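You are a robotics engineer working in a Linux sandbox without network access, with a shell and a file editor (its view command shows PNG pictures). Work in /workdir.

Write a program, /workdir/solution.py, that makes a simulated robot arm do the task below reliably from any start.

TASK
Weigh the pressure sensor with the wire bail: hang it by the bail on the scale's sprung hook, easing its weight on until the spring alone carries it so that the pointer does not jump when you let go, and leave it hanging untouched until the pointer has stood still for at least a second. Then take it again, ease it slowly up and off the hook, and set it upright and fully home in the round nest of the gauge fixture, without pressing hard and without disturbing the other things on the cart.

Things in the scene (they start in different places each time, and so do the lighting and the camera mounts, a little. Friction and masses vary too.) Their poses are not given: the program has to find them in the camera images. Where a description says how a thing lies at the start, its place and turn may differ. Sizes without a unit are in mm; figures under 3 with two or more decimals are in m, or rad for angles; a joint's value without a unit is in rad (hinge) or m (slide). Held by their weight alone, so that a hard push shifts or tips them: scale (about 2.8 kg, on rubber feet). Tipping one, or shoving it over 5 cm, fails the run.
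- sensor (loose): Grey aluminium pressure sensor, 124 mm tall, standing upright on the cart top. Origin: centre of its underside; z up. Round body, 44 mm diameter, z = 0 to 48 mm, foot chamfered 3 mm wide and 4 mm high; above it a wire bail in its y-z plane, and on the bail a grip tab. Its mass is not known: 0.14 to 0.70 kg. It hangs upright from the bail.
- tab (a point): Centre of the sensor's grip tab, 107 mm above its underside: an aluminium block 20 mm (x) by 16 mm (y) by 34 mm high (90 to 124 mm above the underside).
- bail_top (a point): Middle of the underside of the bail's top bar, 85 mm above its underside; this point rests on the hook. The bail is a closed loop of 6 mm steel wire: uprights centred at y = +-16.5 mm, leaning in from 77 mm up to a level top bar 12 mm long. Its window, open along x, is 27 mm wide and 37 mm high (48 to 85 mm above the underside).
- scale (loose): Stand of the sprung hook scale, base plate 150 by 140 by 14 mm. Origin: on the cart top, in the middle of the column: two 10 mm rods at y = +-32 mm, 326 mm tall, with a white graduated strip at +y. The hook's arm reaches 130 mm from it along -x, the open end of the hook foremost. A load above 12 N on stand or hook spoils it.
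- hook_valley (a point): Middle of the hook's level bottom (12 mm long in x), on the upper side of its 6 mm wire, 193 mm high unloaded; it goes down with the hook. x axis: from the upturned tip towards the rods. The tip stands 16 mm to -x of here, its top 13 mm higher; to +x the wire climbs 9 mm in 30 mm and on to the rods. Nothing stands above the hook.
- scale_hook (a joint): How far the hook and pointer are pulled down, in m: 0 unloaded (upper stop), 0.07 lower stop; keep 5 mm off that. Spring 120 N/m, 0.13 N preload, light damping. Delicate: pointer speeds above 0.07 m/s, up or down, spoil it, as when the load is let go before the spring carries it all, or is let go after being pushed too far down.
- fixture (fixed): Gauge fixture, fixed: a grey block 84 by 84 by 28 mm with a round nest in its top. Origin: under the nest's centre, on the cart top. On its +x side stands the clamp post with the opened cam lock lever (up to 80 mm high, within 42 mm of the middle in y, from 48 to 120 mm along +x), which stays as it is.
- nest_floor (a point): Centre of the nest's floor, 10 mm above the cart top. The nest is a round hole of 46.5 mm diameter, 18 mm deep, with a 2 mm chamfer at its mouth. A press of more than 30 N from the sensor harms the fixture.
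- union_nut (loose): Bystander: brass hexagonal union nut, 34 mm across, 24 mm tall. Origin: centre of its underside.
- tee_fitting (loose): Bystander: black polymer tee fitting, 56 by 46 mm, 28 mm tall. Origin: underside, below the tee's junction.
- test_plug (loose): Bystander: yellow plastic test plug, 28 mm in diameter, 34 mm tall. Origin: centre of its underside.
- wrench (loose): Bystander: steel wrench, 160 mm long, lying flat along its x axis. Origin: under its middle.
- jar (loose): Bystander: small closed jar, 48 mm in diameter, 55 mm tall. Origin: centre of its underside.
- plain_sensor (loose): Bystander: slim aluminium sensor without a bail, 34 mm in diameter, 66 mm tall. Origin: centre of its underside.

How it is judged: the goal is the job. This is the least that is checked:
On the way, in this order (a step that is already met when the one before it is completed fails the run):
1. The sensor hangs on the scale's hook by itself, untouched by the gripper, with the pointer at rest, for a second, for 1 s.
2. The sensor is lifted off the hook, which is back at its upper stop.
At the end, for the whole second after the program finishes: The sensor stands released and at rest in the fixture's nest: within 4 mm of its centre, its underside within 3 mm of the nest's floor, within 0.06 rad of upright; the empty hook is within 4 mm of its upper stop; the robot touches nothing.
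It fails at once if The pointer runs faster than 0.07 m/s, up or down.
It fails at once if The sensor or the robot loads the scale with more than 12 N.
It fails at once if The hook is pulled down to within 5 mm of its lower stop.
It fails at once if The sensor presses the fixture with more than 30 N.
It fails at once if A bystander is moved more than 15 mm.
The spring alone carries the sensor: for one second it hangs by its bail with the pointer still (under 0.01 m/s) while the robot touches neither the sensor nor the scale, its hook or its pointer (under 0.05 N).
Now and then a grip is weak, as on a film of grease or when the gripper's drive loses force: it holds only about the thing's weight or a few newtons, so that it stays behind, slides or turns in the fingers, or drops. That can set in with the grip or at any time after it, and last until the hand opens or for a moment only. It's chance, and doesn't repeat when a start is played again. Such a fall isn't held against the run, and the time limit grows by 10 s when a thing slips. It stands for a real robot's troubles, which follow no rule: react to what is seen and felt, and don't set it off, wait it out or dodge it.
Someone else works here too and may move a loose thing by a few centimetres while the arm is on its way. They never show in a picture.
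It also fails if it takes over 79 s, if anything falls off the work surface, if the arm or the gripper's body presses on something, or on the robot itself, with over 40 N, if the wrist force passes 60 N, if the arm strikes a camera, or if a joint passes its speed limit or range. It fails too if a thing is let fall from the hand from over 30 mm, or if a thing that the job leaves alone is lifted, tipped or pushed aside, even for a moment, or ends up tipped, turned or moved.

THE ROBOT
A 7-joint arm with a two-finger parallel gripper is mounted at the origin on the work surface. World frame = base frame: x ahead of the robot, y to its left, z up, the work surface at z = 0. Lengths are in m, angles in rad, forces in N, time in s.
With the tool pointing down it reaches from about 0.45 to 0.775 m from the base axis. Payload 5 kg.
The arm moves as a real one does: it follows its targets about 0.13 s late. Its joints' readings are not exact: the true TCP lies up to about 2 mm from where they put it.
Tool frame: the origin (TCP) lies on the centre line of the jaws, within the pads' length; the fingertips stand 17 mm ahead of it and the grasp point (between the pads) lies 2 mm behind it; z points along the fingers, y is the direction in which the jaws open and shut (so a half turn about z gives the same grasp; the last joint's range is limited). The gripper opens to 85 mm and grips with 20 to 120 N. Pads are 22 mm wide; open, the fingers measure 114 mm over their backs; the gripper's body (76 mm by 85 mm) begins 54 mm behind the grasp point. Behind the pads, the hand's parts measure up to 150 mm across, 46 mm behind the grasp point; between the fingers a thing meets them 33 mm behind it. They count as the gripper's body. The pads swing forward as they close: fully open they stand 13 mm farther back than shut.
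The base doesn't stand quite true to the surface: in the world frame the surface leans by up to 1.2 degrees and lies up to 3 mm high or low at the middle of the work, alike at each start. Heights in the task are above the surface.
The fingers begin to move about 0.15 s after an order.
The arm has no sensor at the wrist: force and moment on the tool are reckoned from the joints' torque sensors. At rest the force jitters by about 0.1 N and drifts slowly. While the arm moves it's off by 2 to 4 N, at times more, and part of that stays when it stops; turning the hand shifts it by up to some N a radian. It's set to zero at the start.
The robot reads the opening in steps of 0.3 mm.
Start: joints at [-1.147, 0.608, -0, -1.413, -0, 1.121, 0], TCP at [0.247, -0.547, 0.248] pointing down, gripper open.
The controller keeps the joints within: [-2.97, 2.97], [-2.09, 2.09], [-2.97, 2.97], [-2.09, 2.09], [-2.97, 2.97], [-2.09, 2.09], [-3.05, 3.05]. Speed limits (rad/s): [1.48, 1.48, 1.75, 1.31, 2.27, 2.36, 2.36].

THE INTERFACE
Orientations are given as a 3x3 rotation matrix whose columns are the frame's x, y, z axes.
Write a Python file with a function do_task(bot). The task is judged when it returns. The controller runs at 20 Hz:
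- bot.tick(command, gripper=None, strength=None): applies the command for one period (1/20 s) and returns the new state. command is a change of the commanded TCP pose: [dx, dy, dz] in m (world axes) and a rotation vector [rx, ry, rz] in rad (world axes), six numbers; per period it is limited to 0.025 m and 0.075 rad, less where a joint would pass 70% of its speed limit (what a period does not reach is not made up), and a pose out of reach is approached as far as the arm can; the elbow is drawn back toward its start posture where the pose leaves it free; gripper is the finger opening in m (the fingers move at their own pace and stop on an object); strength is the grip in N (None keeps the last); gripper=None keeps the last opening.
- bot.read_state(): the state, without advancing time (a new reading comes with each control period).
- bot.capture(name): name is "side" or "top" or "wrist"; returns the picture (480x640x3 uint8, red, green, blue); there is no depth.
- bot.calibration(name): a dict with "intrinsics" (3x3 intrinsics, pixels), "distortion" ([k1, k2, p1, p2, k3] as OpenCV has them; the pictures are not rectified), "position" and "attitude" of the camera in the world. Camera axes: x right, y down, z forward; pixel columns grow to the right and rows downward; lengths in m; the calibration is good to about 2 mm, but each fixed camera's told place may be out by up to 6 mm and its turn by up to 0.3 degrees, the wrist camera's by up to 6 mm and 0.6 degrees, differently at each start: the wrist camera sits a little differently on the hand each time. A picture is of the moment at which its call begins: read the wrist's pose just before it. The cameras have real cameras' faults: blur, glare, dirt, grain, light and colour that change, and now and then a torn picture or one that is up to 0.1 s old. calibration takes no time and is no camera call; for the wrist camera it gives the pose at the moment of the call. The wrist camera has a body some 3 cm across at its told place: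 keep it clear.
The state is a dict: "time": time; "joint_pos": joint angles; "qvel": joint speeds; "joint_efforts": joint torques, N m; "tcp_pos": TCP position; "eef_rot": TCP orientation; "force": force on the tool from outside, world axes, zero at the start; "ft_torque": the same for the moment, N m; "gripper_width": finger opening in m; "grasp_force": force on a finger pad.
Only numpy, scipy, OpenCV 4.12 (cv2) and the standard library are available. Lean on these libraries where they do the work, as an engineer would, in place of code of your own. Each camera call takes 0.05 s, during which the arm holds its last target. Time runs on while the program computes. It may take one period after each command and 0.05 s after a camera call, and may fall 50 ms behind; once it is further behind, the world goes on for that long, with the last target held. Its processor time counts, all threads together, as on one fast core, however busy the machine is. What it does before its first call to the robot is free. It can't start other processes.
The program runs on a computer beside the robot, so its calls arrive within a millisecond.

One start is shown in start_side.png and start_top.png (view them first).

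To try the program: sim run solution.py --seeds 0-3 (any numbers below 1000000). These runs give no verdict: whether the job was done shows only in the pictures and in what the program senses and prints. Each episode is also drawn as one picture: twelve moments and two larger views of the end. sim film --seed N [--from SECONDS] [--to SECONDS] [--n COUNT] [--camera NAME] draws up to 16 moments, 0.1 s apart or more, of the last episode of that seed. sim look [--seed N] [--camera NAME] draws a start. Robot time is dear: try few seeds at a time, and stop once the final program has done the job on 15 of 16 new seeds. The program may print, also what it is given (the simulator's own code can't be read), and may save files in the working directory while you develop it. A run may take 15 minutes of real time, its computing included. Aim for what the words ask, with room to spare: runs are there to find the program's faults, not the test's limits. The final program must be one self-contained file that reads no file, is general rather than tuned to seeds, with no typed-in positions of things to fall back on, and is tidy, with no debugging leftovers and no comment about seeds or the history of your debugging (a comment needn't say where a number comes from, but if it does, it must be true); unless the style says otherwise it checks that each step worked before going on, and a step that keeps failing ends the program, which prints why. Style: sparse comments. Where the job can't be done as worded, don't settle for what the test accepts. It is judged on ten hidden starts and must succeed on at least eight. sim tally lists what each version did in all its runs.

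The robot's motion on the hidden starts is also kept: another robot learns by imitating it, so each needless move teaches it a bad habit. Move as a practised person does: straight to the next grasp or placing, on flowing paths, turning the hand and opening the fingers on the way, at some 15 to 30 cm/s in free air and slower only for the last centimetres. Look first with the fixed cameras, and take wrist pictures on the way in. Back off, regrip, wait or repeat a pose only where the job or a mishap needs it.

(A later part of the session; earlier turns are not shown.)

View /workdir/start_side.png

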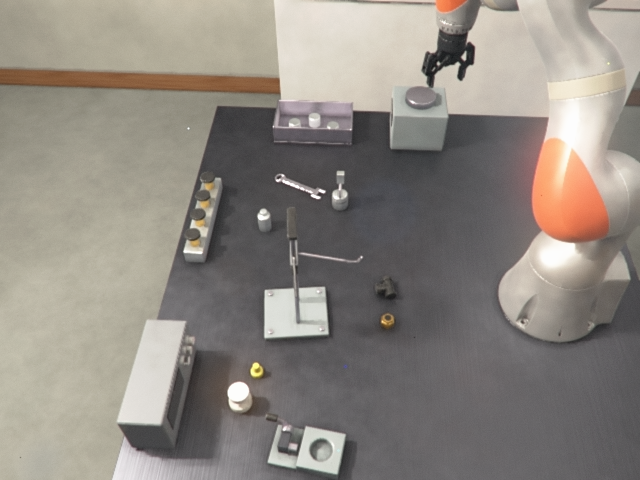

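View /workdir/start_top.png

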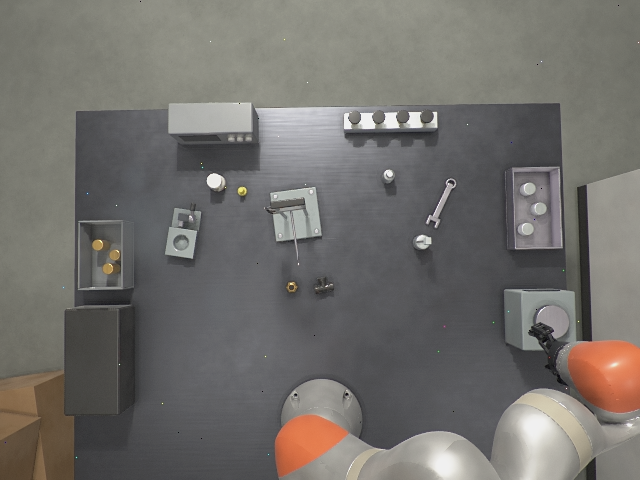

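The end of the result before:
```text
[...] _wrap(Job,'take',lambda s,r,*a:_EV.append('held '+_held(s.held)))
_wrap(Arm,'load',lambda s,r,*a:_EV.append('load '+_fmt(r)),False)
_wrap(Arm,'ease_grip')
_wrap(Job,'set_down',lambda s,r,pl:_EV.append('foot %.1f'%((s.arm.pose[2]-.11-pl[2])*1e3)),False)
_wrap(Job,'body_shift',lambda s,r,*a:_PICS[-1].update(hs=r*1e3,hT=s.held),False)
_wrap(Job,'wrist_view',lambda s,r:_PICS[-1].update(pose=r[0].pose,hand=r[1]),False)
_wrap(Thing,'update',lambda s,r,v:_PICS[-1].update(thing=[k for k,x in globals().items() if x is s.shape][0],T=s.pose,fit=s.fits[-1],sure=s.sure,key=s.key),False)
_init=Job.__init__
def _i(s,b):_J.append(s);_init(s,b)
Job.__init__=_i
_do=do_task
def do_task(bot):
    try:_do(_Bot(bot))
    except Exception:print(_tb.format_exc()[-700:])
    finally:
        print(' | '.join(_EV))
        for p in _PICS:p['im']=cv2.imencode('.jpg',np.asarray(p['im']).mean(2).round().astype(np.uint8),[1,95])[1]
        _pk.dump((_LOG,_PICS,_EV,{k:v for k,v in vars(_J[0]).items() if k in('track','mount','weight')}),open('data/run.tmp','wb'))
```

```bash
cd /workdir; sed -n 350,540p part2.py; ls pics | tail -5
```

View /workdir/pics/film_49_25.png

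```text
    def carry(self, route, thing):
        def pace():
            near = norm(thing.point()[:2] - self.arm.pose[:2]) < 0.2
            return 2 if self.arm.speed < 0.04 else 3 if self.arm.speed < 0.2 or near else 5

        self.arm.follow(route, lambda: self.look(thing), self.check_grip, pace)

    # ---- planning

    @property
    def sag(self):
        return (self.weight - PRELOAD) / SPRING

    def placing(self, point, target, yaw):
        """Hand pose that brings a point of the held sensor to target."""
        return np.r_[target - apply(hand_frame((0, 0, 0, yaw)) @ self.held, point), yaw]

    def hook_point(self, back=0.0, rise=0.0, aside=0.0):
        return self.scale.point() + self.scale.pose[:3, :3] @ (PAST_VALLEY - back, aside, rise)

    def at_hook(self, *offsets):
        return self.placing(BAIL_TOP, self.hook_point(*offsets), yaw_of(self.scale.pose))

    def from_hook(self, point):
        return (point[:3] - self.hook_point()) @ self.scale.pose[:3, :3]

    def scale_gap(self, point):
        """Level distance from the hook's arm and the column."""
        x, y, _ = apply(inv(self.scale.pose), point)
        return min(np.hypot(x - np.clip(x, -0.149, 0), y), np.hypot(x, max(abs(y) - 0.06, 0)))

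    def round_scale(self, start, goal, back, height):
        """A stop in front of the hook, if the way from start to goal leads past it."""
        a, b = self.from_hook(start), self.from_hook(goal)
        if a[1] * b[1] > 0 or min(abs(a[1]), abs(b[1])) < 0.03:
            return []
        share = a[1] / (a[1] - b[1])
        place = self.hook_point(max(back, -(a + share * (b - a))[0]))[:2]
        return [(np.r_[place * max(1, 0.38 / norm(place)), height, start[3] + share * (goal[3] - start[3])], FAST)]

    def free_spot(self):
        """The nearest bare patch of the cart with room for the hand."""
        cell, (centre, reach) = 5 * MM, WORKSPACE
        size = (2 * reach / cell).astype(int)
        gray = self.overview.laid_flat(self.overview.gray, centre - reach, size, cell, 0.02)
        clutter = abs(cv2.GaussianBlur(gray, (0, 0), 1) - cv2.GaussianBlur(gray, (0, 0), 4)) > 4
        room = cv2.distanceTransform((~clutter).astype(np.uint8), cv2.DIST_L2, 5) * cell
        spots = np.argwhere(room > 0.06)[:, ::-1] * cell + centre - reach
        radius = norm(spots, axis=1)
        beside = abs((spots - self.scale.point()[:2]) @ self.scale.pose[:2, 1])
        spots = spots[(radius > 0.44) & (radius < 0.68) & (beside > 0.13) & (abs(spots[:, 1]) < 0.4)]
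        spots = np.vstack([spots, self.home])
        return spots[norm(spots - self.arm.pose[:2], axis=1).argmin()]

    # ---- steps

    def take(self, sensor_pose, lean):
        """Close on the tab and note how the sensor sits in the hand; lean is how far from upright it may be."""
        if not self.arm.close():
            raise Mishap("the fingers did not get a firm hold of the tab")
        view, hand = self.wrist_view()
        tab = apply(inv(hand) @ sensor_pose, GRASP)
        T = hand @ hand_frame((tab[0], 0, tab[2] + GRASP[2], 0))
        T = view.fit(SENSOR, T, (0.003, 0.001, 0.0001, 0.004, lean, 0.008), (4, 2.5, 1.5, 1), GRASP)
        self.hold_as(inv(hand) @ T, view, hand)
        self.slipped = False

    def pick(self):
        arm, sensor = self.arm, self.sensor
        start = arm.pose
        onward = np.r_[self.hook_point(), yaw_of(self.scale.pose)]
        arm.opening = 45 * MM

        def handiest():
            """Of the two grasps half a turn apart, the one with the shorter way there and on."""
            first = wrap(yaw_of(sensor.pose), np.pi)
            grasps = [np.r_[sensor.point(), turn] for turn in (first, first - np.pi * np.sign(first))]
            return min(grasps, key=lambda g: norm((g - start) * METRIC) + norm((onward - g) * METRIC)
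                       + (self.scale_gap((hand_frame(g) @ self.mount)[:3, 3]) < 0.04))[3]

        if self.scale_gap(sensor.point()) < 0.06:
            raise Failure("the sensor stands too close under the scale's hook for the hand to reach it")
        yaw = start[3] if norm(start[:2] - sensor.pose[:2, 3]) < 0.012 else handiest()

        def route():
            nonlocal yaw
            turn = wrap(yaw_of(sensor.pose) - yaw, np.pi)
            yaw = yaw + turn if abs(turn) < 0.5 else handiest()
            grasp = np.r_[apply(sensor.pose, GRASP), yaw]
            above, near = grasp + (0, 0, 0.085, 0), grasp + (0, 0, 0.038, 0)
            if norm((start - grasp)[[0, 1, 3]] * (1, 1, 0.04)) < 0.012:
                return [(grasp + (0, 0, np.clip(start[2] - grasp[2], 0, 0.03), 0), 0.12), (grasp, 0.06)]
            stops = [(np.r_[start[:2], near[2] + 0.02, start[3]], 0.15)] if start[2] < near[2] else []
            stops += self.round_scale(start, above, 0.035, 0.28) + [(above, FAST), (near, 0.16)]
            height = arm.pose[2] - grasp[2]
            lined_up = norm((arm.pose - grasp) * (1, 1, 0, 0.03)) < 0.007 + max(0, 0.6 * (height - 0.04))
            if lined_up and (sensor.sure or height < 0.033):
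                stops += [(grasp + (0, 0, 0.02, 0), 0.11), (grasp, 0.06)]
            return stops

        for _ in range(3):
            arm.follow(route, lambda: self.look(sensor),
                       pace=lambda: 3 if norm(arm.pose[:2] - sensor.pose[:2, 3]) < 0.16 else np.inf)
            if not self.confirm(sensor):
                raise Mishap("the sensor is not where it was seen")
            if norm((arm.pose[:3] - apply(sensor.pose, GRASP))) < 2 * MM:
                return self.take(sensor.pose, 0.003)
            start = arm.pose
        raise Mishap("the hand did not reach the tab")

    def lift_stop(self):
        yaw = self.arm.pose[3]
        return np.r_[self.arm.pose[:2], 0.205, yaw + 0.2 * (yaw_of(self.scale.pose) - yaw)], 0.24

    def bring_to_hook(self):
        """Carry the sensor to just before the hook's tip, and weigh it in the hand there."""
        arm, scale = self.arm, self.scale
        lift = self.lift_stop()
        side = np.clip(self.from_hook(arm.pose)[1], -0.07, 0.07)
        scale.reset(scale.pose)
        self.carry(lambda: [lift, (self.at_hook(STANDOFF + 0.01, THREAD_RISE, side), FAST),
                            (self.at_hook(STANDOFF, THREAD_RISE), 0.14)], scale)
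        if not self.confirm(scale):
            support, pose = search(self.fixed_views()[1:], SCALE, SCALE_TURNS, scale.pose[:2, 3], 0.12, 4 * MM, 2)
            if support > FOUND:
                scale.reset(pose)
                self.carry(lambda: [(self.at_hook(STANDOFF, THREAD_RISE), 0.1)], scale)
            if not self.confirm(scale):
                raise Failure("the wrist camera cannot make out the hook")

        def watch():
            self.look(scale)
            self.check_grip()

        self.weight = -arm.load(watch)[2]
        if not 1.0 < self.weight < 7.4:
            raise Failure(f"the load in the hand, {self.weight:.1f} N, cannot be the sensor's weight")

    def lower_onto_hook(self):
        arm = self.arm
        start = arm.pose
        x, _, rise = self.from_hook(apply(hand_frame(start) @ self.held, BAIL_TOP))

        def route():
            hung = self.at_hook(0, -self.sag)
            if rise < 4 * MM:
                return [(np.r_[start[:2], hung[2], start[3]], HOOK_SPEED)]
            stops = [(self.at_hook(STANDOFF - 0.015, THREAD_RISE), 0.08)] if x < -0.03 else []
            return stops + [(self.at_hook(-0.001, min(rise, THREAD_RISE)), 0.08),
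                            (self.at_hook(-0.001, min(rise, 0.009)), 0.045), (hung, HOOK_SPEED)]

        def dropped():
            if arm.empty():
                raise Mishap("the sensor slipped out at the hook")

        arm.follow(route, self.look, dropped, lambda: 4)

    def let_hang(self):
        """Trim the hand's place until it feels no load, then let go."""
        arm = self.arm
        # Let go at once, a load F would make the pointer run at F / sqrt(k m).
        harmless = 0.028 * np.sqrt(SPRING * self.weight / 9.81)
        for tries in range(6):
            force = arm.load(self.look)
            on_slope = tries < 3 and norm(force[:2]) > 0.3 + 0.55 * self.weight
            if abs(force[2]) < harmless and not on_slope:
                break
            goal = arm.pose + np.r_[on_slope * 1.5 * MM * force[:2] / norm(force[:2]), (force[2] - 0.06 * np.sign(force[2])) / SPRING, 0]
            if goal[2] < self.at_hook(0, -DEEPEST - 2 * MM)[2] or force[2] < -0.9 * self.weight and tries > 1:
                raise Failure("the hook does not take the sensor's weight")
            arm.move((goal, 0.025))
        else:
            raise Failure("the load on the hand does not settle at the hook")
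        self.hanging, self.held = arm.hand() @ self.held, None
        height = self.hook_point(0, -self.sag)[2] - BAIL_TOP[2]
        if abs(height - self.hanging[2, 3]) > 3 * MM:
            # The spring tells the true height, so the tab has slid in the fingers.
            self.hanging[2, 3] = height
        arm.ease_grip()
        arm.open(34 * MM)

    def see_hanging(self):
        """Pose of the hanging sensor and the picture row of its bail, which moves with the pointer."""
        view, _ = self.wrist_view()
        T = view.fit(SENSOR, self.hanging, (0.003, 0.002, 0.0002, 0.05, 0.05, 0.2), (4, 2, 1), BAIL_TOP)
        if view.support(SENSOR, T) > 0.2:
            return T, view.project(apply(T, BAIL_TOP)[None])[0, 1]

    def wait_until_still(self):
        arm, track = self.arm, []
        begun = arm.time
look_2.png
look_3.png
look_4.png
look_5.png
look_6.png
```

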